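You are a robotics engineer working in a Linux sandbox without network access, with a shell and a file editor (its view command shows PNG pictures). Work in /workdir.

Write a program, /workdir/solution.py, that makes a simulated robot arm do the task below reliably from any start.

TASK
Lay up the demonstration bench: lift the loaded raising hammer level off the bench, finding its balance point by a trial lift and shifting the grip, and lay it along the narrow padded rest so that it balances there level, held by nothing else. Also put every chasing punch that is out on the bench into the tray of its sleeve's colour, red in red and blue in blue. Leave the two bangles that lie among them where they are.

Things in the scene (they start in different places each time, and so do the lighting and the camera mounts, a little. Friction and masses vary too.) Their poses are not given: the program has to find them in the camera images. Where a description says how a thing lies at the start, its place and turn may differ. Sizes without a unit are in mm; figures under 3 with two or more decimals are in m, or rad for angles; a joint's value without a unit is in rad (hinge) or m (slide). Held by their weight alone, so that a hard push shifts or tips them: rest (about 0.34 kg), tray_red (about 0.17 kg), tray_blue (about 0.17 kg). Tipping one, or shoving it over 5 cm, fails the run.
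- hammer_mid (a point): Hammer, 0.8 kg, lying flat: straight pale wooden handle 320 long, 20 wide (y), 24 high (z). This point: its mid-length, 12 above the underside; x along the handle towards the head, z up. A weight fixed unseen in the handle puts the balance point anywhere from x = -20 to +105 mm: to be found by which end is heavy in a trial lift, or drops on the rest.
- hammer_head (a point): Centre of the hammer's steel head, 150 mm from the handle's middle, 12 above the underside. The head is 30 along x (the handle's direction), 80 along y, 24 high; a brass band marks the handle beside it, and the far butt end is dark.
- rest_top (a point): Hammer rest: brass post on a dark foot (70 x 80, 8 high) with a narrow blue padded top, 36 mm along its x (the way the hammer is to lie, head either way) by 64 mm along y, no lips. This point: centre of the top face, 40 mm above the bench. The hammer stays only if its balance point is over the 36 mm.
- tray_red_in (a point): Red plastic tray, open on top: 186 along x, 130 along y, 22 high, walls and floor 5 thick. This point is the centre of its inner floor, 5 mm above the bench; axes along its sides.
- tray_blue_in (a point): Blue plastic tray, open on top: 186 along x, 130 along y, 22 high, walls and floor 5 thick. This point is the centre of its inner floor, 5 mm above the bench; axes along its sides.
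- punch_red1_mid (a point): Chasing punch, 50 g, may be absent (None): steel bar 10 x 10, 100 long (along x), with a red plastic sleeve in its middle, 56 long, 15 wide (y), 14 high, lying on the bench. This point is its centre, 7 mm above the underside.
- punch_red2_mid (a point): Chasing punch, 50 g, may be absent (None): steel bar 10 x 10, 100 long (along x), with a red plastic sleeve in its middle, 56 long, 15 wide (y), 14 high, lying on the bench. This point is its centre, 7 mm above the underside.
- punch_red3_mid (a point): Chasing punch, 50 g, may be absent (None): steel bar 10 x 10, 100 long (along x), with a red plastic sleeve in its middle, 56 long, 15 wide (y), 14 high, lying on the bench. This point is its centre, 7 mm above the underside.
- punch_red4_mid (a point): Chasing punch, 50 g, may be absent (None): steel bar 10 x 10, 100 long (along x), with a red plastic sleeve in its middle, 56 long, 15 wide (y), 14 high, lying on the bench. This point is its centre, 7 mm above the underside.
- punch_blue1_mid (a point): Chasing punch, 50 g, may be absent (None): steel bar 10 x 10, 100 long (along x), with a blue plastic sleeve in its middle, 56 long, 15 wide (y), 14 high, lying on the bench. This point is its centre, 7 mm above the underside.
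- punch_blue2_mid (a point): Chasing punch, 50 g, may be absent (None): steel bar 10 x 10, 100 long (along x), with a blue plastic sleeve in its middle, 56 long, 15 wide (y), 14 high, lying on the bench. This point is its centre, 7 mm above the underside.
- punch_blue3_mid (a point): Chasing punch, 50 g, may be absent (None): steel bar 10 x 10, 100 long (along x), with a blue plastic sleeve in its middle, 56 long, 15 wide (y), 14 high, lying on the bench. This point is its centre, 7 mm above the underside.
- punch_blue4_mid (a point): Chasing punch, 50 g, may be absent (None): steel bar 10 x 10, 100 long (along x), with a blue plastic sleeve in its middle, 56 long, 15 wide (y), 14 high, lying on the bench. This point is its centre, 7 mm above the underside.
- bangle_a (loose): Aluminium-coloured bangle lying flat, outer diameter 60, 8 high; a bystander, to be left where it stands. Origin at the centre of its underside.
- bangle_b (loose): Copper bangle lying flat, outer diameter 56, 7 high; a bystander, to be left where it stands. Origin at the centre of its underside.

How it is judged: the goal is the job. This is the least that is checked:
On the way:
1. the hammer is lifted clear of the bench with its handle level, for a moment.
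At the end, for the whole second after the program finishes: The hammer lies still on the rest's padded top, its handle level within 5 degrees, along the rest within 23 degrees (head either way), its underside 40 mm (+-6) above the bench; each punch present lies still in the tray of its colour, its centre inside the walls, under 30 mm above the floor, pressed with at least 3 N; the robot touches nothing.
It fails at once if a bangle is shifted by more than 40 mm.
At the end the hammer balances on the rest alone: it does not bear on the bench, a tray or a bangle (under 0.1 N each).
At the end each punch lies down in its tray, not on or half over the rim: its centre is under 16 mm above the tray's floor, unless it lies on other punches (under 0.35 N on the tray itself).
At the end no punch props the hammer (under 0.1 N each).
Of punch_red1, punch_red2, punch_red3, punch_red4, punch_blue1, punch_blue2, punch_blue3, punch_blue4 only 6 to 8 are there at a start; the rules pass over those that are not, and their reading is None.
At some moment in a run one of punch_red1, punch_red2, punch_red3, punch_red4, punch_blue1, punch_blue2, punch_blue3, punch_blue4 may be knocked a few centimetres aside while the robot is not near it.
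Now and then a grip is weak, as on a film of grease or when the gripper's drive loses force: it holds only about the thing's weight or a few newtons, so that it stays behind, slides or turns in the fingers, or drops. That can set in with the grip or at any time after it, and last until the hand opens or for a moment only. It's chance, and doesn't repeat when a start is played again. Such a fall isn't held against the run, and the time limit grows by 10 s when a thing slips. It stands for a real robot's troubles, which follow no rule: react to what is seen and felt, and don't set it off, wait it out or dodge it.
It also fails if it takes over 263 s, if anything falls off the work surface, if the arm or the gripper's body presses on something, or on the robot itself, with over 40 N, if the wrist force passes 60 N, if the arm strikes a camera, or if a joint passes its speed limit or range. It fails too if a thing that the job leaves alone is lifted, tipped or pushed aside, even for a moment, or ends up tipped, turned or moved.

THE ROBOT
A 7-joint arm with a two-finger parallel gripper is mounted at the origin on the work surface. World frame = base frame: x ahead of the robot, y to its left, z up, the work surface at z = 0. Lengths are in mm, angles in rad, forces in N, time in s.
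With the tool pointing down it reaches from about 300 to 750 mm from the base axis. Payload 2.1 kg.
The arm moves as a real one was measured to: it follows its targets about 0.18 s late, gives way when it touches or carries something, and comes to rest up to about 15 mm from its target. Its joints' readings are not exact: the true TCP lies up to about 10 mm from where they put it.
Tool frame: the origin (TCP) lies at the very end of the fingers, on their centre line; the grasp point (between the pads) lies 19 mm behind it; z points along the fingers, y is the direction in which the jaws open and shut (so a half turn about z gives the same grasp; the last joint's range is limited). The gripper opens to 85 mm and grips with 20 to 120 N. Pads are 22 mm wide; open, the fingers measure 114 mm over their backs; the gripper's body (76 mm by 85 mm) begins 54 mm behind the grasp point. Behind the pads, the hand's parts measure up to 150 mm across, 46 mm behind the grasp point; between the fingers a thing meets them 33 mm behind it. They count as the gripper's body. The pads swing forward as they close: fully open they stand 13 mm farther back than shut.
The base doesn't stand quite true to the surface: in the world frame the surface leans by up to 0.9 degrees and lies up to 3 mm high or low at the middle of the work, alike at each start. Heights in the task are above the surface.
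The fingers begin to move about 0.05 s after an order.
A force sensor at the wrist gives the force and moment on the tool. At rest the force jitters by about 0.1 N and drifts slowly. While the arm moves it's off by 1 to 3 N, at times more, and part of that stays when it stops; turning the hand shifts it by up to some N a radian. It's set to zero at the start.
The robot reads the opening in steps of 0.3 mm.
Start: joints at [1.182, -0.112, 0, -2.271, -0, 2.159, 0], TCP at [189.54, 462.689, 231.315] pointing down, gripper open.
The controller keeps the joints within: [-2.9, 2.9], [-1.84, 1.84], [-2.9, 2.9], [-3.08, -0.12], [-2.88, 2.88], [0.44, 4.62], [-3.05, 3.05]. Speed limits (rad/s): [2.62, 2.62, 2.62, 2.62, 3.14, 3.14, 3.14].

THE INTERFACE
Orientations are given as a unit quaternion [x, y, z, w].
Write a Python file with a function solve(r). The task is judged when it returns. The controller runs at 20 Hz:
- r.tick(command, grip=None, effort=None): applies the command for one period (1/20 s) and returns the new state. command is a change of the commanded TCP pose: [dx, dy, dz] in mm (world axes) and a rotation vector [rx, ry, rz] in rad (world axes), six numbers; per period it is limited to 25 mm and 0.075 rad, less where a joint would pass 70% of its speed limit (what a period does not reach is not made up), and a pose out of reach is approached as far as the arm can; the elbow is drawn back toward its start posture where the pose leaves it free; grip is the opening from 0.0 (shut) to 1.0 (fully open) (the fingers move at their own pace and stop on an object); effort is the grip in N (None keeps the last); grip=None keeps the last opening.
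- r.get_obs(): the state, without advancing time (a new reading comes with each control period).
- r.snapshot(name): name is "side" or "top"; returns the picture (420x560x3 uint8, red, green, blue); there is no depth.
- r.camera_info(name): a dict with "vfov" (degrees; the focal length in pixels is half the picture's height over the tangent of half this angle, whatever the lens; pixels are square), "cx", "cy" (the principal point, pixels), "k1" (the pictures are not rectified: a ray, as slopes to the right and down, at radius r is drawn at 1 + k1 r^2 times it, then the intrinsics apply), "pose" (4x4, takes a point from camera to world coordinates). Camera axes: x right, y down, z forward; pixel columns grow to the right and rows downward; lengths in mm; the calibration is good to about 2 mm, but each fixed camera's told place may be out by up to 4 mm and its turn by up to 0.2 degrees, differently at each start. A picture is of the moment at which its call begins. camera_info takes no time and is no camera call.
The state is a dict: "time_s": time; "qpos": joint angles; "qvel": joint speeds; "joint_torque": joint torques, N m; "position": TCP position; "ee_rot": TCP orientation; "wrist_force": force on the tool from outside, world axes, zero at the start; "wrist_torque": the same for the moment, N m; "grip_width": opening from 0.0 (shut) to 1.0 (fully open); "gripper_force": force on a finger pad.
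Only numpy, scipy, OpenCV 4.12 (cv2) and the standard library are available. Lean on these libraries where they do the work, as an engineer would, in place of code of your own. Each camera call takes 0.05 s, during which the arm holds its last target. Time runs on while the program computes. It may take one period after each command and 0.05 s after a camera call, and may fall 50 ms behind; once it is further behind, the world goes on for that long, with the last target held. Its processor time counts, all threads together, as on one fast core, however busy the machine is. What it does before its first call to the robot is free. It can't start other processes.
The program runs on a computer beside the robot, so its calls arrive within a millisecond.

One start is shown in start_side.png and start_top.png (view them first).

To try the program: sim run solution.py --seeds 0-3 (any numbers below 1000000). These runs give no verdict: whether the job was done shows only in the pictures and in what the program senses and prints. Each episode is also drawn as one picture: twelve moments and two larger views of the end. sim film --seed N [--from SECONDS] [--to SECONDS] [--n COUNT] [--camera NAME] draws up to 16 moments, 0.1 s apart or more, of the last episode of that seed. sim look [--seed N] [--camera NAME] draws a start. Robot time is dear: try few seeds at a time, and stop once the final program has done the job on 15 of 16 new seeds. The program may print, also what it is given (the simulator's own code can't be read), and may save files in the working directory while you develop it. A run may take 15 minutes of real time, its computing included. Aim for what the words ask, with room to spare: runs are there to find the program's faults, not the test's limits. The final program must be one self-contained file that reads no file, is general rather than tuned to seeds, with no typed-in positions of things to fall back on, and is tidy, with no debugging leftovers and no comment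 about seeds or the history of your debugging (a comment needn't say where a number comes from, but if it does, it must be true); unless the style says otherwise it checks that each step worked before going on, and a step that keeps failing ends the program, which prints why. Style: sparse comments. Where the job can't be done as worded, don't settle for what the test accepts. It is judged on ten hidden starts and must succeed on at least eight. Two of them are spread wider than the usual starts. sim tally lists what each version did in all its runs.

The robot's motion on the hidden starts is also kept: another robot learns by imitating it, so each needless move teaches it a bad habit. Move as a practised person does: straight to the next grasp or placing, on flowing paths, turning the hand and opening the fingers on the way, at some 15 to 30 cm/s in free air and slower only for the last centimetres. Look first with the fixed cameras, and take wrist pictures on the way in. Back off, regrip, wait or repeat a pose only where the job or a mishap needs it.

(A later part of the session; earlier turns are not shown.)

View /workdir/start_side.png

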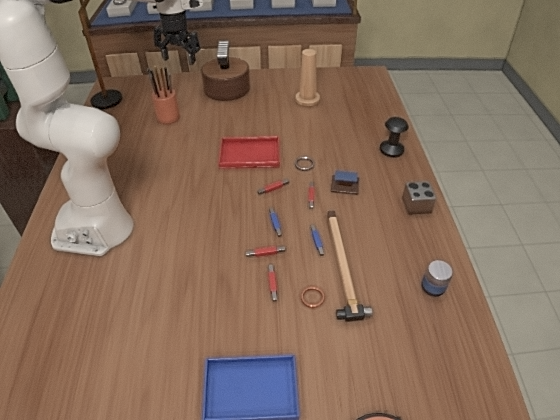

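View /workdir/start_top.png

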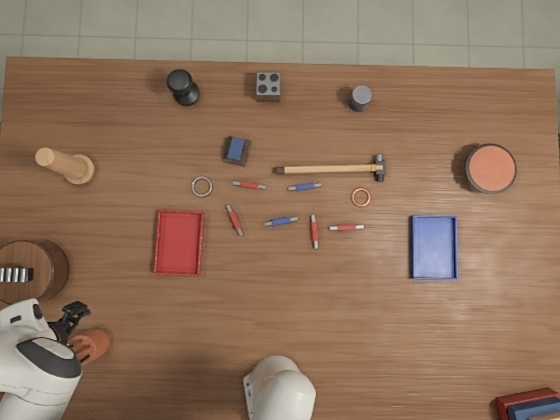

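```bash
cd /workdir; cat solution.py | sed -n 1,560p
```

```bash
cd /workdir; cat solution.py | sed -n 561,1200p; cat dev/t8.py
```

```text
"""Sort the chasing punches into their trays, then balance the hammer on its rest.

Poses are [x, y, height above the bench, yaw, pitch] in mm and rad; positive pitch dips the +x end.
"""
import itertools
from dataclasses import dataclass

import cv2
import numpy as np
from scipy.spatial import cKDTree
from scipy.spatial.transform import Rotation

cv2.setNumThreads(1)

DT = 0.05
CRUISE, TURN_RATE = 280.0, 1.15
TRAVEL_HEIGHT = 80.0
FULL_OPENING, FINGER, PAD = 85.0, 12.0, 22.0
SENSOR_TO_TCP, HAND_MOMENT = 280.0, 1400.0
TRAY_FLOOR, REST_HEIGHT = 5.0, 40.0
BALANCE_RANGE = (-20.0, 105.0)
HAMMER_WEIGHT = 7.85
REACH = (230, 790)
X_RANGE, Y_RANGE = (140, 860), (-660, 660)

# Calibration against the cameras and by touch: the joints' zero errors, and the bench's frame
# in the world, linear in (1, x - 500, y).
JOINT_OFFSETS = np.array([3.3, -4.3, 3.7, -9.3, 18.4, -1.5, 11.9]) / 1000
BENCH_OFFSET = np.array([[-0.8, 0.8, -3.4], [0, 0, 0.0045], [0, 0, -0.0028]])

# Arm model, fitted to logged motion (SI units): per joint, then per TCP axis.
STIFFNESS = np.diag([109, 49, 118, 21, 81, 51, 26]), np.diag([264] * 3 + [18.4] * 3)
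DAMPING = np.diag([17.2, 10.2, 16.2, 6.7, 9.0, 7.1, 4.0]), np.diag([20.3] * 3 + [3.0] * 3)
FRICTION = np.array([1.15, 1.0, 1.1, 1.2, 2.2, 0.86, 1.1])
LAG, INERTIA = 0.177, 0.008
RESPONSE = np.array([0.04, 0.12, 0.23, 0.28, 0.21, 0.09, 0.03, 0])  # share of each past target in the present pose
MM = np.array([1000, 1000, 1000, 1, 1, 1])

CHANNELS = RED, BLUE, LIGHT, STEEL, NEW_STEEL = range(5)
NAMES = {RED: "red", BLUE: "blue"}
UP = np.array([0, 0, 1.0, 0, 0])


class Failure(Exception):
    pass


# ---------------------------------------------------------------- geometry

def wrap(angle, period=np.pi):
    return (angle + period / 2) % period - period / 2


def distance(a, b):
    return np.hypot(a[0] - b[0], a[1] - b[1])


def to_world(poses, points):
    x, y, z, yaw, pitch = np.moveaxis(np.asarray(poses, np.float32)[..., None, :], -1, 0)
    a, b, c = np.asarray(points, np.float32).T
    a, c = a * np.cos(pitch) + c * np.sin(pitch), c * np.cos(pitch) - a * np.sin(pitch)
    return np.stack([x + a * np.cos(yaw) - b * np.sin(yaw), y + a * np.sin(yaw) + b * np.cos(yaw), z + c], -1)


def to_local(pose, points):
    c, s = np.cos(pose[3]), np.sin(pose[3])
    return (np.asarray(points)[..., :2] - pose[:2]) @ np.array([[c, -s], [s, c]])


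def shifted(pose, along, across=0.0, up=0.0):
    return np.r_[to_world(pose, [[along, across, up]])[0], pose[3:]]


def at_height(pose, height):
    return np.r_[pose[:2], height, pose[3:]]


def spun(points, yaws):
    """Every point at every yaw, as level poses."""
    poses = np.zeros((len(points), len(yaws), 5))
    poses[..., :3], poses[..., 3] = points[:, None], yaws
    return poses


def mirrored(*values):
    return [s * v for v in values for s in (-1, 1)]


def grid(xs, ys, z=0.0):
    return np.array([(x, y, z) for x in xs for y in ys], float)


def ring(radius, count=20):
    angle = np.arange(count) * 2 * np.pi / count
    return radius * np.c_[np.cos(angle), np.sin(angle), 0 * angle]


def outline(length, width, z=0.0):
    xs, ys = (np.linspace(-s / 2, s / 2, int(s / 4) + 2) for s in (length, width))
    return np.vstack([grid(xs, ys[[0, -1]], z), grid(xs[[0, -1]], ys, z)])


PUNCH_SHAPE = np.vstack([outline(100, 10, 5), outline(56, 15, 7)])
HAMMER_SHAPE = np.vstack([outline(320, 20, 12), outline(30, 80, 12) + [150, 0, 0]])
TRAY_SHAPE = np.vstack([outline(186, 130, 11), outline(176, 120, 11)])
REST_SHAPE = np.vstack([outline(70, 80, -32), outline(60, 88)])


# ---------------------------------------------------------------- vision

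class Template:
    """Weighted patches of colour features, fixed to an object."""

    def __init__(self, *patches):
        self.points = np.vstack([points for points, _ in patches])
        self.weights = np.vstack([np.tile([w.get(c, 0) / len(points) for c in CHANNELS], (len(points), 1))
                                  for points, w in patches]).astype(np.float32)


def loose_punch(colour, gain):
    return Template((grid(range(-24, 25, 8), (-4, 0, 4)), {colour: gain}),
                    (grid(range(-24, 25, 8), mirrored(13)), {colour: -gain}),
                    (grid(mirrored(34, 40, 46), (-2, 2)), {STEEL: 0.5, LIGHT: 0.3}),
                    (grid(mirrored(36, 44), mirrored(12)), {STEEL: -0.3, LIGHT: -0.2}),
                    (grid(mirrored(56), (-2, 2)), {STEEL: -0.2, LIGHT: -0.1}))


def bangle(radius, channel, gain):
    return Template((ring(radius), {channel: gain}), (ring(radius - 11), {channel: -gain / 2}),
                    (ring(radius + 11), {channel: -gain / 2}))


def barrel(radius):
    return np.vstack([ring(radius, 8)[:, [0, 2, 1]] + [0, y, 0] for y in mirrored(16, 24, 32)])


PUNCH = {RED: loose_punch(RED, 4), BLUE: loose_punch(BLUE, 2.2)}
PUNCH_PARTS = np.vstack([grid(range(-20, 21, 8), ys) for ys in ((-3, 3), (16, 18), (-16, -18))]
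                        + [grid(sign * np.linspace(35, 46, 6), (-1, 1)) for sign in (-1, 1)])
PUNCH_ENDS = Template((grid(mirrored(31, 39, 47), (-2, 2)), {NEW_STEEL: 1}),
                      (grid(mirrored(31, 47), mirrored(8, 12)), {NEW_STEEL: -0.6}),
                      (grid(mirrored(0, 12, 24), (-2, 2)), {NEW_STEEL: -0.25}),
                      (grid(mirrored(54), (-2, 2)), {NEW_STEEL: -0.15}))
BANGLES = [(bangle(27, STEEL, 1), STEEL, 30), (bangle(25, RED, 10), RED, 28)]
HAMMER = Template((grid(range(-125, 120, 20), (-6, 0, 6), 10), {LIGHT: 1.2, RED: -6}),
                  (grid(range(-125, 120, 20), mirrored(17), 6), {LIGHT: -1.2, RED: 6}),
                  (grid((142, 150, 158), mirrored(17, 25, 33), 6), {STEEL: 0.4, LIGHT: -0.2}),
                  (grid((127, 173), mirrored(22, 32), 4), {STEEL: -0.4, LIGHT: 0.2}),
                  (grid((-153, -146, -141), (-4, 4), 10), {LIGHT: -0.25}),
                  (grid((-134, -128), (-4, 4), 10), {LIGHT: 0.25}))
HEAD = Template((barrel(10), {STEEL: 1.5, LIGHT: -0.7}), (barrel(18), {STEEL: -1.5, LIGHT: 0.7}))
BUTT = Template((grid((-6, 1, 8), (-5, 0, 5), 12), {LIGHT: -1.3, RED: 2}),
                (grid((16, 22, 34), (-5, 0, 5), 12), {LIGHT: 0.9, RED: -3}),
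                (grid((-6, 6), mirrored(20), 6), {LIGHT: 0.4, RED: 1}))


class Camera:
    STEP = 3

    def __init__(self, robot, name):
        self.robot, self.name = robot, name
        info = robot.camera_info(name)
        self.rotation = info["pose"][:3, :3].astype(np.float32)
        self.origin = info["pose"][:3, 3].astype(np.float32)
        self.focal = float(210 / np.tan(np.radians(info["vfov"]) / 2))
        self.cx, self.cy, self.k1 = float(info["cx"]), float(info["cy"]), float(info["k1"])
        self.features = self.brightness = self.first_chroma = None
        self.plans = {}

    def shift(self, xy):
        self.origin[:2] += xy
        self.plans.clear()

    def project(self, points):
        local = ((points - self.origin).reshape(-1, 3) @ self.rotation).reshape(points.shape)
        u, v = local[..., 0] / local[..., 2], local[..., 1] / local[..., 2]
        scale = self.focal * (1 + self.k1 * (u * u + v * v))
        return u * scale + self.cx, v * scale + self.cy

    def rising_ray(self, pose):
        """Change of pose, per mm of height, that this camera cannot tell from none."""
        return np.r_[(pose[:3] - self.origin) / (pose[2] - self.origin[2]), 0, 0]

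    def capture(self):
        """Take a picture and turn it into features; red and blue are relative to the bench's hue."""
        image = self.robot.snapshot(self.name)
        r, g, b = cv2.split(image.astype(np.float32))
        total = r + g + b + 20
        red, blue = (r - 2 * g + b) / total, (b - r) / total
        chroma = cv2.magnitude(1.5 * red, blue + 0.02)
        around = cv2.resize(cv2.medianBlur(image[::4, ::4, 1].copy(), 7), g.shape[::-1])
        light = np.clip(np.log((g + 10) / (around + np.float32(10))), -0.4, 0.4)
        red -= np.median(red[::8, ::8]) + np.maximum(blue, 0) / 2
        self.brightness = total / np.median(total[::8, ::8])
        if self.first_chroma is None:
            self.first_chroma = chroma
        steel = np.maximum(1 - 4 * chroma, 0)
        new_steel = np.maximum(self.first_chroma - chroma, 0) / np.maximum(self.first_chroma, 0.2)
        self.features = cv2.merge([red, blue - np.median(blue[::8, ::8]), light, steel, new_steel])

    def sample(self, points):
        return cv2.remap(self.features, *self.project(points), cv2.INTER_LINEAR)

    def score(self, template, poses):
        samples = self.sample(to_world(poses.reshape(-1, 5), template.points))
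        return (samples.reshape(len(samples), -1) @ template.weights.ravel()).reshape(poses.shape[:-1])

    def plan_view(self, height):
        if height not in self.plans:
            x, y = np.meshgrid(np.arange(*X_RANGE, self.STEP), np.arange(*Y_RANGE, self.STEP), indexing="ij")
            points = np.dstack([x, y, np.full(x.shape, height)]).astype(np.float32)
            self.plans[height] = points, self.project(points)
        points, pixels = self.plans[height]
        return points, cv2.remap(self.features, *pixels, cv2.INTER_LINEAR)


def peaks(response, level, count, window=7):
    """Indices of the strongest local maxima."""
    rows, columns = np.nonzero((response > level) & (response == cv2.dilate(response, np.ones((window, window)))))
    order = np.argsort(-response[rows, columns])[:count]
    return rows[order], columns[order]


def refine(cameras, template, pose, steps, rounds=8):
    """Pattern search for the best match near a pose; a step of zero keeps that coordinate."""
    moves = np.array(list(itertools.product(*[(0, -s, s) if s else (0,) for s in steps])), float)
    for _ in range(rounds):
        scores = sum(camera.score(template, pose + moves) for camera in cameras) / len(cameras)
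        best = np.argmax(scores)
        pose = pose + moves[best]
        moves *= 0.8 if best else 0.5
    return pose, scores[best]


def find_rectangle(camera, colour, levels, height, size, what):
    """Pose, x along the length, of the coloured patch that comes closest to the given size."""
    points, view = camera.plan_view(height)
    found = []
    for level in levels:
        mask = cv2.morphologyEx(np.uint8(view[..., colour] > level), cv2.MORPH_OPEN, np.ones((7, 7)))
        for edge in cv2.findContours(mask, cv2.RETR_EXTERNAL, cv2.CHAIN_APPROX_NONE)[0]:
            centre, sides, angle = cv2.minAreaRect(points[edge[:, 0, 1], edge[:, 0, 0], :2].copy())
            yaw = wrap(np.radians(angle + 90 * (sides[1] > sides[0])))
            pose = np.r_[centre, height, yaw, 0]
            grey = camera.sample(to_world(pose, grid((-18, 0, 18), (-8, 8)))[None])[..., STEEL].mean()
            found.append((distance(np.sort(sides)[::-1] + camera.STEP, size) + 80 * max(grey - 0.65, 0), pose))
    misfit, pose = min(found, key=lambda f: f[0], default=(np.inf, None))
    if misfit > 0.3 * size[0]:
        raise Failure(f"cannot see the {what}")
    return pose


def find_rest(camera):
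    pose = find_rectangle(camera, BLUE, (0.18, 0.22, 0.26, 0.3, 0.34), 38, (64, 36), "rest")
    inside, outside = {BLUE: 1}, {BLUE: -1}
    pad = Template((outline(60, 32), inside), (outline(68, 40), outside))
    pose, _ = refine([camera], pad, pose, (2, 2, 0, 0.05, 0))
    return np.r_[pose[:2], REST_HEIGHT, pose[3] + np.pi / 2, 0]


def find_bangle(camera, template, channel, trays):
    """The ring outside the trays that stands out best nearly all the way round."""
    points, view = camera.plan_view(7)
    kernel = np.zeros((31, 31), np.float32)
    cells = np.round(template.points[:, :2] / camera.STEP).astype(int) + 15
    np.add.at(kernel, tuple(cells.T), template.weights[:, channel])
    response = cv2.filter2D(np.minimum(view[..., channel], 0.06 if channel == RED else 1), -1, kernel)
    places = points[peaks(response, 0, 200)]
    poses = spun(places[np.all([depth_in(tray, places) < 0 for tray in trays], 0)], [0])[:, 0]
    samples = camera.sample(to_world(poses, template.points))[..., channel].reshape(len(poses), 3, -1)
    ridge = np.percentile(samples[:, 0] - samples[:, 1:].max(1), 25, axis=1)
    return refine([camera], template, poses[np.argmax(ridge)], (2, 2, 0, 0, 0))[0]


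def hammer_match(cameras, poses):
    """Handle, head and butt together."""
    poses = np.array(poses)
    parts = [(HAMMER, poses)] + [(end, np.c_[to_world(poses, [[x, 0, 0]])[:, 0], poses[:, 3:]])
                                 for end, x in ((HEAD, 150), (BUTT, -150))]
    return np.mean([camera.score(template, places) for camera in cameras for template, places in parts], 0)


def find_hammer(camera, arm):
    points, view = camera.plan_view(12)
    steel = view[..., STEEL] * (0.6 - view[..., LIGHT])
    heads = points[peaks(cv2.GaussianBlur(steel, (0, 0), 4) - cv2.GaussianBlur(steel, (0, 0), 10), 0.02, 60)]
    heads = heads[np.argsort(arm.hides(camera, heads), kind="stable")[:22]]
    if not len(heads):
        raise Failure("cannot see the hammer")
    poses = spun(np.concatenate([heads + offset for offset in [0, *ring(10, 4)]]), np.radians(np.arange(0, 360, 4)))
    poses[..., :2] -= 150 * np.dstack([np.cos(poses[..., 3]), np.sin(poses[..., 3])])
    best = np.argsort(-camera.score(HAMMER, poses).ravel())[:6]
    line, _ = max((refine([camera], HAMMER, pose, (5, 5, 0, 0.03, 0)) for pose in poses.reshape(-1, 5)[best]),
                  key=lambda match: match[1])
    poses = np.array([shifted(line, x) + [0, 0, 0, flip, 0] for x in range(-160, 161, 4) for flip in (0, np.pi)])
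    return refine([camera], HAMMER, poses[np.argmax(hammer_match([camera], poses))], (3, 3, 0, 0.015, 0))


def looks_like_punch(camera, colour, pose, strictness=1.0):
    """The sleeve must have its colour and stand out from both flanks and both ends, which must be steel."""
    parts = camera.sample(to_world(pose, PUNCH_PARTS)[None]).reshape(5, -1, len(CHANNELS)).mean(1)
    sleeve, flanks, ends = parts[0, colour], parts[1:3, colour], parts[3:]
    cues = sleeve, sleeve - flanks.max(), sleeve - ends[:, colour].max(), ends[:, STEEL].min(), ends[:, STEEL].max()
    least = (0.07, 0.05, 0.06, 0.15, 0.5) if colour == RED else (0.15, 0.1, 0.03, 0.3, 0.5)
    return np.all(np.divide(cues, least) > strictness)


def find_punches(camera, colour):
    """Punches that stand out from what they lie on, as (pose, score)."""
    points, view = camera.plan_view(7)
    sleeve = cv2.morphologyEx(view[..., colour].copy(), cv2.MORPH_TOPHAT, np.ones((9, 9)))
    places = points[peaks(cv2.GaussianBlur(sleeve, (0, 0), 2.5), 0.025 if colour == RED else 0.06, 45, 5)]
    if not len(places):
        return []
    poses = spun(places, np.radians(np.arange(0, 180, 12)))
    scores = camera.score(PUNCH[colour], poses)
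    found = []
    for i in np.argsort(-scores.max(1)):
        pose = poses[i, np.argmax(scores[i])]
        claimed = any(np.all(np.abs(to_local(other, pose)) < (50, 10)) for other, _ in found)
        if scores[i].max() > 0.25 and not claimed and looks_like_punch(camera, colour, pose, 0.3):
            pose, score = refine([camera], PUNCH[colour], pose, (3, 3, 0, 0.07, 0))
            if score > 0.42 and looks_like_punch(camera, colour, pose):
                found.append((pose, score))
    return found


def find_punches_in_tray(camera, colour, tray, expected=()):
    """Punches in or on the tray of their own colour, where only the steel ends stand out."""
    cells = to_world(at_height(tray, TRAY_FLOOR + 7), grid(range(-141, 142, 3), range(-114, 115, 3)))
    cells = cells.reshape(95, 77, 3)
    steel = cv2.GaussianBlur(camera.sample(cells)[..., NEW_STEEL], (0, 0), 1.5)
    ends = cells[peaks(steel, 0.28, 40, 3)]
    if not len(ends):
        return []
    poses = spun(ends, np.radians(np.arange(0, 360, 6)))
    poses[..., :2] += 39 * np.dstack([np.cos(poses[..., 3]), np.sin(poses[..., 3])])
    scores = camera.score(PUNCH_ENDS, poses)
    best = np.argsort(-scores.max(1))[:14]
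    guesses = [poses[i, np.argmax(scores[i])] for i in best if scores[i].max() > 0.2] + list(expected)
    matches = [refine([camera], PUNCH_ENDS, pose, (3, 3, 0, 0.06, 0), 7) for pose in guesses]
    found, used = [], [np.full(3, np.inf)]
    for pose, score in sorted(matches, key=lambda match: -match[1]):
        tips = to_world(pose, grid((-39, 39), [0]))
        parts = camera.sample(to_world(pose, PUNCH_PARTS)[None]).reshape(5, -1, len(CHANNELS)).mean(1)
        if (score > 0.3 and min(distance(a, b) for a in tips for b in used) > 8
                and parts[3:, NEW_STEEL].min() > parts[0, NEW_STEEL] + 0.25
                and parts[0, colour] > (0.08 if colour == RED else 0.22)):
            found.append(pose)
            used.extend(tips)
    return found


def find_dark_things(camera):
    points, view = camera.plan_view(12)
    brightness = cv2.remap(camera.brightness, *camera.project(points), cv2.INTER_LINEAR)
    not_wood = (view[..., BLUE] > 0.12) | (brightness < 0.45)
    cores = cv2.erode(np.uint8(not_wood & (brightness < 0.9)), np.ones((3, 3)))
    return points[not_wood & (cv2.dilate(cores, np.ones((13, 13))) > 0)]


# ---------------------------------------------------------------- motion

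def hand_rotation(pose):
    return Rotation.from_euler("ZYX", [pose[3], pose[4], np.pi])


def bench_offset(position):
    return np.array([1, position[0] - 500, position[1]]) @ BENCH_OFFSET


def joint_frames(angles):
    frame, frames = np.eye(4), []
    for a, d, twist, angle in zip((0, 0, 0, 82.5, -82.5, 0, 88), (333, 0, 316, 0, 384, 0, 0),
                                  (0, -1, 1, 1, -1, 1, 1), angles):
        c, s, flat = np.cos(angle), np.sin(angle), 1 - abs(twist)
        frame = frame @ [[c, -s, 0, a], [s * flat, c * flat, -twist, -d * twist],
                         [s * twist, c * twist, flat, d * flat], [0, 0, 0, 1]]
        frames.append(frame)
    return np.array(frames)


def eased(time, duration):
    """Share of a stroke done: cosine ramps with a steady speed between them."""
    ramp = min(0.55, duration / 2)
    time = min(max(time, 0), duration)
    if time > duration / 2:
        return 1 - eased(duration - time, duration)
    rising = min(time, ramp)
    return ((rising - ramp / np.pi * np.sin(np.pi * rising / ramp)) / 2 + time - rising) / (duration - ramp)


def stroke_time(length, turn=0.0, speed=CRUISE):
    steady = max(length / speed, abs(turn) / TURN_RATE * CRUISE / speed)
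    return steady + 0.55 if steady > 0.55 else max(2 * np.sqrt(0.55 * steady), 0.3)


class Arm:
    """Follows a sum of overlapping strokes, making up for the arm's friction and sag."""

    def __init__(self, robot):
        self.robot = robot
        self.read(robot.get_obs())
        self.sent = self.obs["position"].copy(), Rotation.from_quat(self.obs["ee_rot"])
        self.goal = np.r_[self.position, self.rotation.as_euler("ZYX")[0], 0]
        self.reference = self.goal.copy()
        self.history = [self.reference] * len(RESPONSE)
        self.strokes, self.clock = [], 0.0
        self.velocity, self.error, self.last_error, self.integral, self.forward, self.trim = np.zeros((6, 6))
        self.opening, self.effort, self.load = FULL_OPENING, 40.0, 0.0
        self.forces, self.weakest_grip = [0.0] * 8, 0.0

    def read(self, obs):
        self.obs, self.frames = obs, joint_frames(obs["qpos"])
        axes, levers = self.frames[:, :3, 2], (obs["position"] - self.frames[:, :3, 3]) / 1000
        self.jacobian = np.vstack([np.cross(axes, levers).T, axes.T])
        self.misreading = MM * (self.jacobian @ JOINT_OFFSETS)
        self.position = obs["position"] + self.misreading[:3] - bench_offset(obs["position"])
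        self.rotation = Rotation.from_rotvec(self.misreading[3:]) * Rotation.from_quat(obs["ee_rot"])

    @property
    def pose(self):
        yaw, pitch, _ = self.rotation.as_euler("ZYX")
        return np.r_[self.position, self.reference[3] + wrap(yaw - self.reference[3], 2 * np.pi), pitch]

    @property
    def width(self):
        return self.obs["grip_width"] * FULL_OPENING

    @property
    def push(self):
        """Upward force on the hand."""
        return self.forces[-1]

    def turns(self, pose):
        """The pose and its half turns that the last joint allows, the least turn first."""
        options = [np.r_[pose[:3], pose[3] + k * np.pi, pose[4] * (-1) ** k] for k in range(-5, 6)]
        options = [p for p in options if abs(np.arctan2(p[1], p[0]) - p[3]) < 2.7]
        return sorted(options, key=lambda p: abs(p[3] - self.goal[3]))

    def stroke(self, change, duration, delay=0.0):
        self.strokes.append((change, self.clock + delay, duration))
        self.goal = self.goal + change

    def remaining(self):
        return max((start + duration - self.clock for _, start, duration in self.strokes), default=0.0)

    def update_trim(self):
        jacobian, inverse = self.jacobian, np.linalg.pinv(self.jacobian)
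        stiffness, damping = (joint + jacobian.T @ tool @ jacobian for joint, tool in (STIFFNESS, DAMPING))
        step = self.reference - self.history[-1]
        velocity = np.r_[step[:3], 0, 0, step[3]] / MM / DT
        acceleration, self.velocity = (velocity - self.velocity) / DT, velocity
        rates = self.obs["qvel"] + inverse @ (velocity - jacobian @ self.obs["qvel"])
        torque = 0.8 * FRICTION * np.tanh((rates + 4.3 * inverse @ (self.error / MM)) / 0.02)
        torque += (damping - LAG * stiffness) @ rates + self.load * jacobian[2]
        forward = MM * (jacobian @ np.linalg.solve(stiffness, torque) + INERTIA * acceleration)
        self.forward += 0.26 * (forward - self.forward)
        bound = np.repeat([15, 0.15], 3)
        self.integral = np.clip(self.integral + 0.035 * self.error, -bound, bound)
        feedback = 0.25 * self.error + 0.5 * (self.error - self.last_error)
        self.trim = self.forward + self.integral + np.clip(feedback, -bound, bound)

    def tick(self, hold=False):
        missed = round((self.robot.get_obs()["time_s"] - self.obs["time_s"]) / DT)
        self.history = (self.history + [self.reference] * missed)[-len(RESPONSE):]
        self.clock += DT
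        self.reference = self.goal - sum(change * (1 - eased(self.clock - start, duration))
                                         for change, start, duration in self.strokes)
        self.strokes = [s for s in self.strokes if s[1] + s[2] > self.clock]
        if not hold:
            self.update_trim()
        correction = self.trim - self.misreading
        position = self.reference[:3] + bench_offset(self.reference) + correction[:3]
        rotation = Rotation.from_rotvec(correction[3:]) * hand_rotation(self.reference)
        move, turn = position - self.sent[0], (rotation * self.sent[1].inv()).as_rotvec()
        move, turn = move * 24 / max(np.linalg.norm(move), 24), turn * 0.072 / max(np.linalg.norm(turn), 0.072)
        self.sent = self.sent[0] + move, Rotation.from_rotvec(turn) * self.sent[1]
        self.read(self.robot.tick(np.r_[move, turn], grip=self.opening / FULL_OPENING, effort=self.effort))
        self.weakest_grip = min(self.weakest_grip, self.obs["gripper_force"])
        self.forces = self.forces[1:] + [self.obs["wrist_force"][2]]
        self.history = self.history[1:] + [self.reference]
        expected = RESPONSE @ self.history
        twist = (hand_rotation(expected) * self.rotation.inv()).as_rotvec()
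        self.last_error, self.error = self.error, np.r_[expected[:3] - self.pose[:3], twist]

    def run(self, leave=0.0, stop=None):
        """Play the strokes until `leave` seconds of them are left; False if stopped early."""
        while self.remaining() > leave + 1e-6:
            self.tick()
            if stop and stop():
                return False
        return True

    def settle(self, tolerance, stop=None):
        for i in range(14):
            self.tick()
            if stop and stop():
                return False
            if i >= 2 and np.linalg.norm(self.goal[:3] - self.pose[:3]) < tolerance:
                break
        return True

    def brake(self):
        """Give up the queued strokes and roll to a stop."""
        step = self.history[-1] - self.history[-2]
        self.strokes, self.goal = [], self.reference.copy()
        for share in (0.7, 0.4, 0.15, 0, 0, 0, 0):
            self.goal = self.goal + share * step
            self.goal[2] = max(self.goal[2], self.reference[2])
            self.tick()

    def stop_pushing(self):
        """Stay at the present height."""
        self.strokes, self.goal = [], at_height(self.reference, self.pose[2])
        self.history = [self.goal] * len(RESPONSE)
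        self.reference, self.velocity = self.goal, np.zeros(6)
        self.integral[2] = self.error[2] = self.last_error[2] = 0
        self.forward[2] = self.trim[2] = 1.8 * self.load

    def set_off(self, target, height, speed=CRUISE):
        """Queue a rise to the given height, blended into a traverse to above the target."""
        rise = height - self.goal[2]
        across = at_height(target - self.goal, 0)
        duration = stroke_time(np.hypot(*across[:2]), np.hypot(*across[3:]), speed)
        if rise >= 0:
            self.stroke(rise * UP, stroke_time(rise, speed=speed))
            self.stroke(across, duration, min(0.3, rise / 200))
        else:
            self.stroke(across, duration)
            self.stroke(rise * UP, max(0.75 * duration, stroke_time(-rise)), 0.25 * duration)

    def descend(self, target, stop=None, tolerance=None):
        """Come down on the target, slowly at the end; False if stopped or blocked on the way."""
        across = at_height(target - self.goal, 0)
        aim = stroke_time(np.hypot(*across[:2]), across[3])
        self.stroke(across, aim)
        drop = self.goal[2] - target[2]
        slow, delay = min(drop, 24), max(aim - 0.35, 0)
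        if drop > slow:
            duration = stroke_time(drop - slow)
            self.stroke((slow - drop) * UP, duration, delay)
            delay += duration - 0.3
        self.stroke(-slow * UP, 0.3 + abs(slow) / 55, delay)
        free = np.median(self.forces)

        def interrupted():
            return self.push - free > 11 or (stop and stop())

        if self.run(stop=interrupted) and (not tolerance or self.settle(tolerance, interrupted)):
            return True
        self.stop_pushing()
        return False

    def press_down(self, force, height, depth=5):
        """Creep down until the upward force reaches `force`; False unless that is at about the given height."""
        while self.position[2] > height - depth and self.goal[2] > height - depth - 12:
            if self.push > force + 3.5 * (self.position[2] > height + 3):
                break
            self.goal = self.goal - 0.9 * UP
```

```text
            self.load = max(self.load - 1, 0)
            self.tick()
        self.load = 0
        self.stop_pushing()
        return self.push > force and self.position[2] < height + 3.5

    def grip(self, opening, effort=None):
        self.opening, self.effort = opening, effort or self.effort
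        self.tick(hold=True)

    def wait_for_fingers(self):
        for _ in range(20):
            before = self.width
            self.tick(hold=True)
            if abs(self.width - before) < 0.4 or abs(self.width - self.opening) < 1:
                break

    def wrench(self, ticks):
        """Mean upward force, and mean moment about the TCP in N mm without that of the hand's own weight."""
        readings = []
        for _ in range(ticks):
            self.tick(hold=True)
            lever = self.rotation.apply([0, 0, 1])
            moment = 1000 * self.obs["wrist_torque"] - np.cross(lever, [0, 0, SENSOR_TO_TCP * self.push - HAND_MOMENT])
            readings.append(np.r_[self.push, moment])
        return np.mean(readings, 0)

    def hides(self, camera, points):
        """Which points the arm, taken as a chain of balls, hides from the camera."""
        frames, tip, back = self.frames, self.position, -self.frames[-1, :3, 2]
        knots = [np.r_[joint, 90] for joint in frames[1:, :3, 3]]
        knots += [np.r_[tip + length * back, radius] for length, radius in ((200, 105), (75, 65), (10, 20 + self.width / 2))]
        balls = np.vstack([np.linspace(a, b, 6) for a, b in zip(knots, knots[1:])])
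        forearm = [np.r_[(frames[4] @ [0, y, z, 1])[:3], 68] for y, z in ((30, -260), (85, -110), (90, 0))]
        balls = np.vstack([balls] + [np.linspace(a, b, 4) for a, b in zip(forearm, forearm[1:])])
        rays = points - camera.origin
        rays /= np.linalg.norm(rays, axis=-1, keepdims=True)
        miss = np.linalg.norm(np.cross(balls[:, :3] - camera.origin, rays[:, None]), axis=-1)
        return (miss < balls[:, 3]).any(1)


# ---------------------------------------------------------------- the job

@dataclass(eq=False)
class Punch:
    colour: int
    pose: np.ndarray
    state: str = "out"  # out, held, stowed, doubtful (let go in its tray, not seated) or lost
    tries: int = 0


def depth_in(tray, points):
    """How far inside the tray's outer faces the points lie."""
    return np.min((93, 65) - np.abs(to_local(tray, points)), -1)


def finger_room(pose, opening, obstacles):
    """Gap between the open fingers and the nearest thing that reaches their tips."""
    local = np.abs(to_local(pose, obstacles[obstacles[:, 2] > pose[2] - 2.5]))
    gaps = np.c_[local[:, 0] - PAD / 2, np.abs(local[:, 1] - (opening + FINGER) / 2) - FINGER / 2]
    return np.min(np.hypot(*np.maximum(gaps, 0).T) + np.minimum(gaps.max(1), 0), initial=50)


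class Bench:
    """What the cameras have told of where things are."""

    def __init__(self, robot, arm):
        self.arm = arm
        self.top, self.side = top, side = Camera(robot, "top"), Camera(robot, "side")
        top.capture()
        side.capture()
        self.trays = {colour: find_rectangle(top, colour, levels, 11, (188, 135), f"{NAMES[colour]} tray")
                      for colour, levels in ((RED, (0.07, 0.11, 0.15)), (BLUE, (0.2, 0.27, 0.34)))}
        self.rest = find_rest(top)
        self.hammer, score = find_hammer(top, arm)
        if score < 0.6:
            raise Failure("cannot see the hammer")
        self.bangles = [(find_bangle(top, template, channel, self.trays.values()), radius)
                        for template, channel, radius in BANGLES]
        self.punches = [Punch(colour, pose) for colour in NAMES for pose in self.loose_punches(top, colour)]
        if not self.punches:
            raise Failure("cannot see any punch")
        self.align_cameras()
        dark = find_dark_things(top)
        unknown = cKDTree(self.obstacles()[:, :2]).query(dark[:, :2])[0] > 36
        self.clutter = dark[unknown & np.all([depth_in(tray, dark) < 0 for tray in self.trays.values()], 0)]

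    def align_cameras(self):
        """Each camera's mount is a little out: meet between what the two report."""
        things = [(PUNCH[punch.colour], punch.pose) for punch in self.punches] + [(HAMMER, self.hammer)] * 2
        gaps = [refine([self.side], template, pose, (4, 4, 0, 0, 0), 10)[0] - pose for template, pose in things]
        gap = np.median(gaps, 0)[:2]
        correction = gap * (0.5, 0.4)
        self.top.shift(correction)
        self.side.shift(correction - gap)
        for pose in [self.hammer, self.rest, *self.trays.values(), *(pose for pose, _ in self.bangles),
                     *(punch.pose for punch in self.punches)]:
            pose[:2] += correction

    def obstacles(self, without=None):
        """Outline points of everything on the bench, z being the height of its top."""
        parts = [to_world(tray, TRAY_SHAPE) for tray in self.trays.values()] + [to_world(self.rest, REST_SHAPE)]
        parts += [to_world(at_height(pose, 8), ring(radius + 3, 48)) for pose, radius in self.bangles]
        parts += [to_world(p.pose, PUNCH_SHAPE) for p in self.punches
                  if p is not without and p.state not in ("held", "lost")]
        if without is not self.hammer:
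            parts.append(to_world(self.hammer, HAMMER_SHAPE))
        return np.vstack(parts)

    def sees(self, camera, pose):
        return not self.arm.hides(camera, to_world(pose, grid((-45, 0, 45), [0]))).any()

    def loose_punches(self, camera, colour):
        return [pose for pose, _ in find_punches(camera, colour)
                if depth_in(self.trays[colour], pose) < -4 and REACH[0] < np.hypot(*pose[:2]) < REACH[1]
                and min(distance(pose, self.rest), distance(pose, shifted(self.hammer, 150))) > 24
                and self.sees(camera, pose)]

    def record(self, punch, pose):
        depth = max(depth_in(tray, pose) for tray in self.trays.values())
        punch.pose = at_height(pose, 7 + (0 if depth < -10 else TRAY_FLOOR if depth > 14 else 20))
        tips = depth_in(self.trays[punch.colour], to_world(pose, grid((-50, 50), [0]))).min()
        punch.state = "stowed" if tips > (0 if punch.state == "stowed" else 3) else "out"

    def is_bare(self, pose):
        view = self.top.sample(to_world(pose, grid(range(-20, 21, 10), (-3, 3)))[None])[0]
        return np.abs(view[:, RED]).max() < 0.06 and np.abs(view[:, BLUE]).max() < 0.12

    def look_from_top(self):
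        """Bring all the punches up to date, as far as the arm leaves them in view."""
        self.top.capture()
        for colour, tray in self.trays.items():
            unmatched = [p for p in self.punches if p.colour == colour and p.state != "held"]
            seen = self.loose_punches(self.top, colour)
            expected = [at_height(p.pose, TRAY_FLOOR + 7) for p in unmatched if depth_in(tray, p.pose) > -10]
            if expected or any(p.state == "lost" for p in unmatched):
                seen += [pose for pose in find_punches_in_tray(self.top, colour, tray, expected)
                         if depth_in(tray, pose) >= -4]
            seen = dict(enumerate(pose for pose in seen if self.sees(self.top, pose)))
            pairs = sorted(itertools.product(seen, unmatched), key=lambda ip: distance(seen[ip[0]], ip[1].pose))
            for i, punch in pairs:
                if i not in seen or punch not in unmatched:
                    continue
                gap = distance(seen[i], punch.pose)
                knocked = punch.state == "out" and gap < 90 and depth_in(tray, seen[i]) < 0
                if gap < 20 or knocked or punch.state == "lost" or self.sees(self.top, punch.pose):
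                    self.record(punch, seen.pop(i))
                    unmatched.remove(punch)
            for punch in unmatched:
                if self.is_bare(punch.pose) and self.sees(self.top, punch.pose):
                    punch.state = "lost"

    def look_for(self, punch):
        """Update one punch with whichever camera has its place in view."""
        if self.sees(self.top, punch.pose):
            self.look_from_top()
        elif self.sees(self.side, punch.pose):
            self.side.capture()
            others = [p.pose for p in self.punches if p is not punch and p.state != "lost"]
            seen = [pose for pose in self.loose_punches(self.side, punch.colour)
                    if distance(pose, punch.pose) < 120 and all(distance(pose, other) > 15 for other in others)]
            pose = min(seen, key=lambda pose: distance(pose, punch.pose), default=None)
            if pose is not None and (punch.state == "lost" or distance(pose, punch.pose) > 9):
                self.record(punch, pose)

    def locate_end(self, template, guess):
        """Triangulate one end of the hammer from where the top camera would have it on the bench."""
        cameras = [self.top, self.side]
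        places = np.array([shifted(guess, a, b) for a in range(-36, 37, 4) for b in (-5, 0, 5)])
        poses = (places[:, None] + np.arange(-4, 100, 4)[:, None] * self.top.rising_ray(guess)).reshape(-1, 5)
        best = poses[np.argmax(sum(camera.score(template, poses) for camera in cameras))]
        return refine(cameras, template, best, (2, 2, 2, 0, 0), 6)[0]

    def locate_hammer(self):
        """Find the hammer in the latest pictures: on the bench, on the rest or leaning. False if it shows badly."""
        line, _ = find_hammer(self.top, self.arm)
        raised = line + REST_HEIGHT * self.top.rising_ray(line)
        over_rest = np.all(np.abs(to_local(raised, self.rest)) < (170, 34))
        level, _ = refine([self.top, self.side], HAMMER, raised if over_rest else line, (3, 3, 0, 0.015, 0))
        level[2] = 12 + REST_HEIGHT * over_rest
        options = []
        for flip in (np.zeros(5), np.array([0, 0, 0, np.pi, 0])):
            head, butt = (self.locate_end(end, shifted(line + flip, x)) for end, x in ((HEAD, 150), (BUTT, -150)))
            x, y, z = (head - butt)[:3]
            leaning = np.r_[(head + butt)[:3] / 2, np.arctan2(y, x), np.arctan2(-z, np.hypot(x, y))]
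            options += [(leaning, 0)] + [(shifted(level + flip, x), 0.07) for x in range(-9, 10, 3)]
        poses, preference = zip(*options)
        matches = hammer_match([self.top, self.side], poses) + preference
        match, pose = matches.max(), poses[np.argmax(matches)]
        if match > 0.48:
            self.hammer = pose
        return match > 0.48


class Job:
    def __init__(self, robot):
        self.arm = Arm(robot)
        self.bench = Bench(robot, self.arm)
        self.balance = np.mean(BALANCE_RANGE)

    def set_off(self, target, opening):
        """Leave for the target with an empty hand, opening the fingers once they are up."""
        arm = self.arm
        clear = max(TRAVEL_HEIGHT, to_world(self.bench.hammer, HAMMER_SHAPE)[:, 2].max() + 45)
        arm.set_off(target, min(clear, target[2] + 35 + distance(target, arm.goal)))
        arm.run(leave=0.4, stop=lambda: arm.pose[2] > 30)
        arm.opening = opening

    def withdraw(self, attempt):
        """Clear the cameras' view: first back toward the base, on later attempts to either side."""
        arm = self.arm
        bearing = np.arctan2(arm.goal[1], arm.goal[0])
        if attempt:
            bearing = np.copysign(0.95, bearing if attempt == 1 else -bearing)
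        target = np.r_[385 * np.cos(bearing), 385 * np.sin(bearing), 0, arm.goal[3], 0]
        target[3] = np.clip(target[3], bearing - 2.6, bearing + 2.6)
        arm.set_off(target, 150)
        arm.run()
        arm.settle(10)

    # ------------------------------------------------------------ punches

    def plan_punch_grasp(self, punch):
        """The grasp along the sleeve, and the opening, that leave most room on both sides of the fingers."""
        obstacles = self.bench.obstacles(punch)
        obstacles = obstacles[np.hypot(*to_local(punch.pose, obstacles).T) < 90]
        options = []
        for along, opening in itertools.product([0] + mirrored(8, 16, 24, 32, 40), (39, 35, 31, 27, 23)):
            pose = shifted(punch.pose, along, up=-4)
            room = min((opening - 15) / 2, finger_room(pose, opening, obstacles))
            options.append((room - abs(along) / 8, pose, opening))
        room, pose, opening = max(options, key=lambda option: option[0])
        return room, self.arm.turns(pose)[0], opening

    def next_punch(self):
        def cost(punch):
            cramped = max(7 - self.plan_punch_grasp(punch)[0], 0)
            return distance(punch.pose, self.arm.goal) + 60 * cramped + 400 * max(punch.tries - 1, 0)

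        return min((p for p in self.bench.punches if p.state == "out"), key=cost, default=None)

    def pick_punch(self, punch):
        arm = self.arm
        _, grasp, opening = self.plan_punch_grasp(punch)
        self.set_off(grasp, opening)
        arm.run(leave=0.8)
        self.bench.look_for(punch)
        _, grasp, arm.opening = self.plan_punch_grasp(punch)
        arm.run(leave=0.38)
        if punch.state != "out":
            arm.run()
            return False
        if arm.descend(grasp, tolerance=2.2) or arm.pose[2] < grasp[2] + 4:
            arm.grip(0, 40)
            punch.state = "held"
            self.bench.look_from_top()
            arm.wait_for_fingers()
            if 6 < arm.width < 19:
                return True
            arm.grip(opening)
            arm.wait_for_fingers()
        print(f"missed a {NAMES[punch.colour]} punch")
        punch.state = "lost"
        return False

    def free_slot(self, punch):
        """Where to lay the punch: across the tray, in a row with the others and clear of them."""
        tray = at_height(self.bench.trays[punch.colour], TRAY_FLOOR + 7)
        obstacles = self.bench.obstacles(punch)
        others = obstacles[depth_in(tray, obstacles) > 6]
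        count = sum(p.colour == punch.colour for p in self.bench.punches)
        row = (np.arange(count) - (count - 1) / 2) * min(44, 108 / max(count - 1, 1))

        def cost(x, y, turn):
            slot = shifted(tray, x, y) + [0, 0, 0, turn, 0]
            body = np.max(np.abs(to_local(slot, others)) - (50, 7.5), 1).min(initial=50)
            room = min(body, finger_room(at_height(slot, TRAY_FLOOR + 3), 24, obstacles))
            return 100 * max(2 - room, 0) + distance(slot, self.arm.goal) / 10, slot

        in_row = min((cost(x, 0, np.pi / 2) for x in row), key=lambda option: option[0])
        if in_row[0] < distance(in_row[1], self.arm.goal) / 10 + 200:
            return in_row[1]
        places = [(x, 0, np.pi / 2) for x in range(-60, 61, 4)]
        places += [(x, y, 0) for x in (-26, 0, 26) for y in range(-32, 33, 4)]
        return min((cost(*place) for place in places), key=lambda option: option[0])[1]

    def place_punch(self, punch):
        arm = self.arm
        held = arm.pose
        along = to_local(held, punch.pose)[0]
        slot = arm.turns(self.free_slot(punch))[0]
        release = shifted(slot, -along, up=held[2] - punch.pose[2])

        def dropped():
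            return arm.width < 6

        arm.set_off(release, max(TRAVEL_HEIGHT, self.bench.hammer[2] + 55))
        if arm.run(leave=0.38, stop=dropped):
            arm.descend(release + 1.5 * UP, stop=dropped)
        if dropped():
            print(f"a {NAMES[punch.colour]} punch slipped from the fingers")
            stayed = distance(arm.pose, held) < 12 and arm.pose[2] < held[2] + 35
            punch.pose = at_height(shifted(held if stayed else arm.pose, along), punch.pose[2])
            punch.state = "out" if stayed else "lost"
            arm.brake()
            self.bench.look_for(punch)
            return
        seated = arm.press_down(np.median(arm.forces) + 3.5, release[2]) and not dropped()
        arm.grip(24)
        punch.pose, punch.state = slot, "stowed" if seated else "doubtful"
        self.bench.look_from_top()
        arm.wait_for_fingers()

    def sort_punches(self):
        searches = 0
        while True:
            punch = self.next_punch()
            if punch:
                searches = 0
                punch.tries += 1
                if punch.tries > 6:
                    raise Failure(f"a {NAMES[punch.colour]} punch could not be put into its tray")
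                if self.pick_punch(punch):
                    self.place_punch(punch)
            elif searches < 3 and any(p.state != "stowed" for p in self.bench.punches):
                self.withdraw(searches)
                self.bench.look_from_top()
                searches += 1
            else:
                return

    # ------------------------------------------------------------ hammer

    def plan_hammer_grasp(self):
        """Hand pose, opening and place along the handle: at the balance point if the fingers have room."""
        hammer = self.bench.hammer
        obstacles = self.bench.obstacles(hammer)
        options = []
        for aside, tip, opening in itertools.product([0] + mirrored(5, 10, 20, 30, 40, 50), (4, 11), (44, 36, 30)):
            x = min(self.balance + aside, BALANCE_RANGE[1])
            pose = shifted(hammer, x, up=tip - 12)
            room = min((opening - 20) / 2, finger_room(pose, opening, obstacles))
            options.append((min(room, 7) + room / 10 - abs(aside) / 8 - tip / 5, pose, opening, x))
        _, pose, opening, x = max(options, key=lambda option: option[0])
        return self.arm.turns(pose)[0], opening, x

    def grasp_hammer(self):
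        """Close on the handle; gives the place along it and the empty hand's wrench, or None."""
        arm, bench = self.arm, self.bench
        grasp, opening, x = self.plan_hammer_grasp()
        slide = np.linspace(arm.goal, grasp, 8) + 4 * UP
        obstacles = bench.obstacles(bench.hammer)
        if (arm.goal[2] < grasp[2] + 10 and abs(to_local(grasp, arm.goal)[1]) < 5 and arm.width > 25
                and abs(grasp[3] - arm.goal[3]) < 0.1 and distance(grasp, arm.goal) < 130
                and min(finger_room(pose, arm.opening, obstacles) for pose in slide) > 5):
            arm.set_off(grasp, grasp[2] + 4, 200)
        else:
            self.set_off(grasp, opening)
        arm.run(leave=0.38)
        if arm.descend(grasp, tolerance=3.2) or arm.pose[2] < grasp[2] + 5:
            empty = arm.wrench(4)
            arm.grip(0, 120)
            bench.look_from_top()
            arm.wait_for_fingers()
            if 14 < arm.width < 25:
                return x, empty
            arm.grip(opening)
            arm.wait_for_fingers()
        print("missed the hammer's handle")
        return None

    def plan_rest_pose(self, x, sense, tip):
        """Hand pose that lays the balance point on the pad, with the least turn that clears the clutter."""
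        arm, clutter = self.arm, self.bench.clutter
        tree = cKDTree(clutter[:, :2])
        shape = (HAMMER_SHAPE[::3] - [x, 0, 0]) * [sense, 1, 1]
        options = []
        for skew in (0, -0.1, 0.1, -0.2, 0.2):
            for pose in arm.turns(self.bench.rest + [0, 0, 0, skew, 0])[:2]:
                pose = shifted(pose, sense * (x - self.balance), up=tip)
                gaps = tree.query(to_world(np.linspace(arm.goal, pose, 10)[1:], shape)[..., :2])[0].min(1)
                options.append((abs(pose[3] - arm.goal[3]) + 4 * abs(skew) + np.maximum(20 - gaps, 0).sum() / 4, pose))
        return min(options, key=lambda option: option[0])[1]

    def hammer_dropped(self):
        return self.arm.width < 12

    def put_back(self, grasp, empty):
        arm = self.arm
        arm.descend(grasp + 1.5 * UP)
        arm.press_down(empty[0] - 2, grasp[2])
        arm.grip(self.plan_hammer_grasp()[1])
        arm.wait_for_fingers()

    def weigh(self, x, sense, empty):
        """Move the balance point to where the moment puts it; False unless the hammer hangs firm and free."""
        arm = self.arm
        load = arm.wrench(7) - empty
        weight, yaw = -load[0], arm.goal[3]
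        offset = sense * (load[1:3] @ [-np.sin(yaw), np.cos(yaw)]) / HAMMER_WEIGHT
        free = weight > 0.85 * HAMMER_WEIGHT
        if not free and abs(offset) > 10:  # the heavy end is still on the bench and bears the rest
            offset += (np.copysign(160, offset) - x) * (1 - weight / HAMMER_WEIGHT)
        if weight > 0.4 * HAMMER_WEIGHT:
            self.balance = np.clip(x + offset, BALANCE_RANGE[0] - 8, BALANCE_RANGE[1] + 8)
        print(f"lifted at {x:.0f} mm: {weight:.1f} N, balance point at {self.balance:.0f} mm")
        return free and arm.weakest_grip > 0.6 * arm.effort

    def try_hammer(self, may_shift):
        """One grip and lift, going on to the rest if it is good; True if the hammer is back where it lay."""
        arm, bench = self.arm, self.bench
        gripped = self.grasp_hammer()
        if not gripped:
            return False
        x, empty = gripped
        grasp = arm.pose
        sense = np.sign(np.cos(grasp[3] - bench.hammer[3]))
        on_bench = bench.hammer[2] == 12
        tip = 12 + grasp[2] - shifted(bench.hammer, x)[2]
        if on_bench:
            bench.hammer = at_height(shifted(np.r_[grasp[:3], grasp[3] + np.pi * (sense < 0), 0], -x), 12)

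        arm.weakest_grip = arm.effort
        arm.stroke(np.r_[0, 0, 22 if on_bench else 30, 0, -arm.goal[4]], 0.65 + abs(arm.goal[4]))
        for _ in range(5):
            arm.load += HAMMER_WEIGHT / 5
            arm.tick()
        if not (arm.run(stop=self.hammer_dropped) and arm.settle(4, self.hammer_dropped)):
            print("the hammer slipped from the fingers as they rose")
            arm.load = 0
            return on_bench
        firm = self.weigh(x, sense, empty)
        if self.hammer_dropped():
            print("the hammer slipped from the fingers as it was weighed")
            arm.load = 0
            return on_bench
        shift = min(abs(self.balance - x), abs(self.plan_hammer_grasp()[2] - x))
        if not firm or (on_bench and may_shift and shift > 4):
            self.put_back(grasp, empty)
            return on_bench

        release = self.plan_rest_pose(x, sense, tip)
        arm.set_off(release, max(release[2] + 26, arm.goal[2]), 230)
        if arm.run(leave=0.3, stop=self.hammer_dropped):
            arm.descend(release + 2 * UP, stop=self.hammer_dropped)
        if self.hammer_dropped():
            print("the hammer slipped from the fingers on the way")
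            arm.load = 0
            arm.brake()
            return False
        arm.press_down(empty[0] - 1.5, release[2], 12)
        arm.grip(48)
        arm.wait_for_fingers()
        return False

    def relocate_hammer(self):
        for attempt in range(3):
            self.withdraw(attempt)
            self.bench.top.capture()
            self.bench.side.capture()
            if self.bench.locate_hammer():
                return
        raise Failure("cannot find the hammer again")

    def hammer_is_on_rest(self):
        hammer, rest = self.bench.hammer, self.bench.rest
        ends = to_world(hammer, grid((-160, 160), [0]))[:, 2] - (REST_HEIGHT + 12)
        return (np.abs(ends).max() < 13 and abs(wrap(hammer[3] - rest[3])) < 0.33
                and distance(shifted(hammer, self.balance), rest) < 40)

    def balance_hammer(self):
        for attempt in range(10):
            if not self.try_hammer(may_shift=attempt < 5):
                self.relocate_hammer()
                if self.hammer_is_on_rest():
                    return
                print("the hammer is not on its rest")
        raise Failure("the hammer could not be balanced on its rest")

    def run(self):
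        self.sort_punches()
        self.balance_hammer()
        self.bench.look_from_top()
        if self.next_punch():
            self.sort_punches()
            self.relocate_hammer()
            if not self.hammer_is_on_rest():
                self.balance_hammer()
        for punch in self.bench.punches:
            if punch.state != "stowed":
                raise Failure(f"a {NAMES[punch.colour]} punch is not to be seen in its tray")
        print("done")


def solve(r):
    try:
        Job(r).run()
    except Failure as failure:
        print(f"stopped: {failure}")
exec(open('dev/t1.py').read().split('ims=[]')[0])
import solution as S
ims=[];st=[]
for i,d in enumerate(load()):
    try: t0=time.time(); j=Job(Fake(d)); T=time.time()-t0
    except Failure as e: print(i,e); ims.append(cv2.resize(d['top'][0][...,::-1],None,fx=1.3,fy=1.3)[70:420,110:620]); continue
    b=j.bench; top=b.top; im=cv2.resize(d['top'][0][...,::-1],None,fx=1.3,fy=1.3,interpolation=cv2.INTER_CUBIC)
    for u,v in zip(*top.project(b.obstacles().astype(np.float32))): im[int(v*1.3+.65),int(u*1.3+.65)]=(0,255,0)
    cv2.putText(im,f'{i}:{len(b.punches)}',(112,90),0,.6,(255,255,255)); ims.append(im[70:420,110:620])
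    sc=min(top.score(PUNCH[p.colour],p.pose[None])[0] for p in b.punches)
    strict=min(max(s for s in np.arange(.8,4,.1) if looks_like_punch(top,p.colour,p.pose,s)) for p in b.punches)
    h=b.hammer.copy(); hs=top.score(HAMMER,h[None])[0]; b.locate_hammer(); rm=min(j.plan_punch_grasp(p)[0] for p in b.punches)
    st.append([len(b.punches),sc,strict,hs,hammer_match([b.top,b.side],[h])[0],abs(wrap(b.hammer[3]-h[3],2*np.pi)),b.hammer[2],rm,*(top.origin-d['top_info']['pose'][:3,3])[:2],b.rest[0],abs(b.rest[1]),min(t[0] for t in b.trays.values()),max(abs(t[1]) for t in b.trays.values()),T])
print('n score strict ham match dyaw z room shx shy restx resty trayx trayy hamr'); print(np.percentile(st,[0,3,50,97,100],axis=0))
cv2.imwrite("pics/m20.png",np.vstack([np.hstack([ims[i] for i in r]) for r in ((26,27,38,42),(45,46,48,51),(52,12,13,19))]))
print([int(s[0]) for s in st])
```

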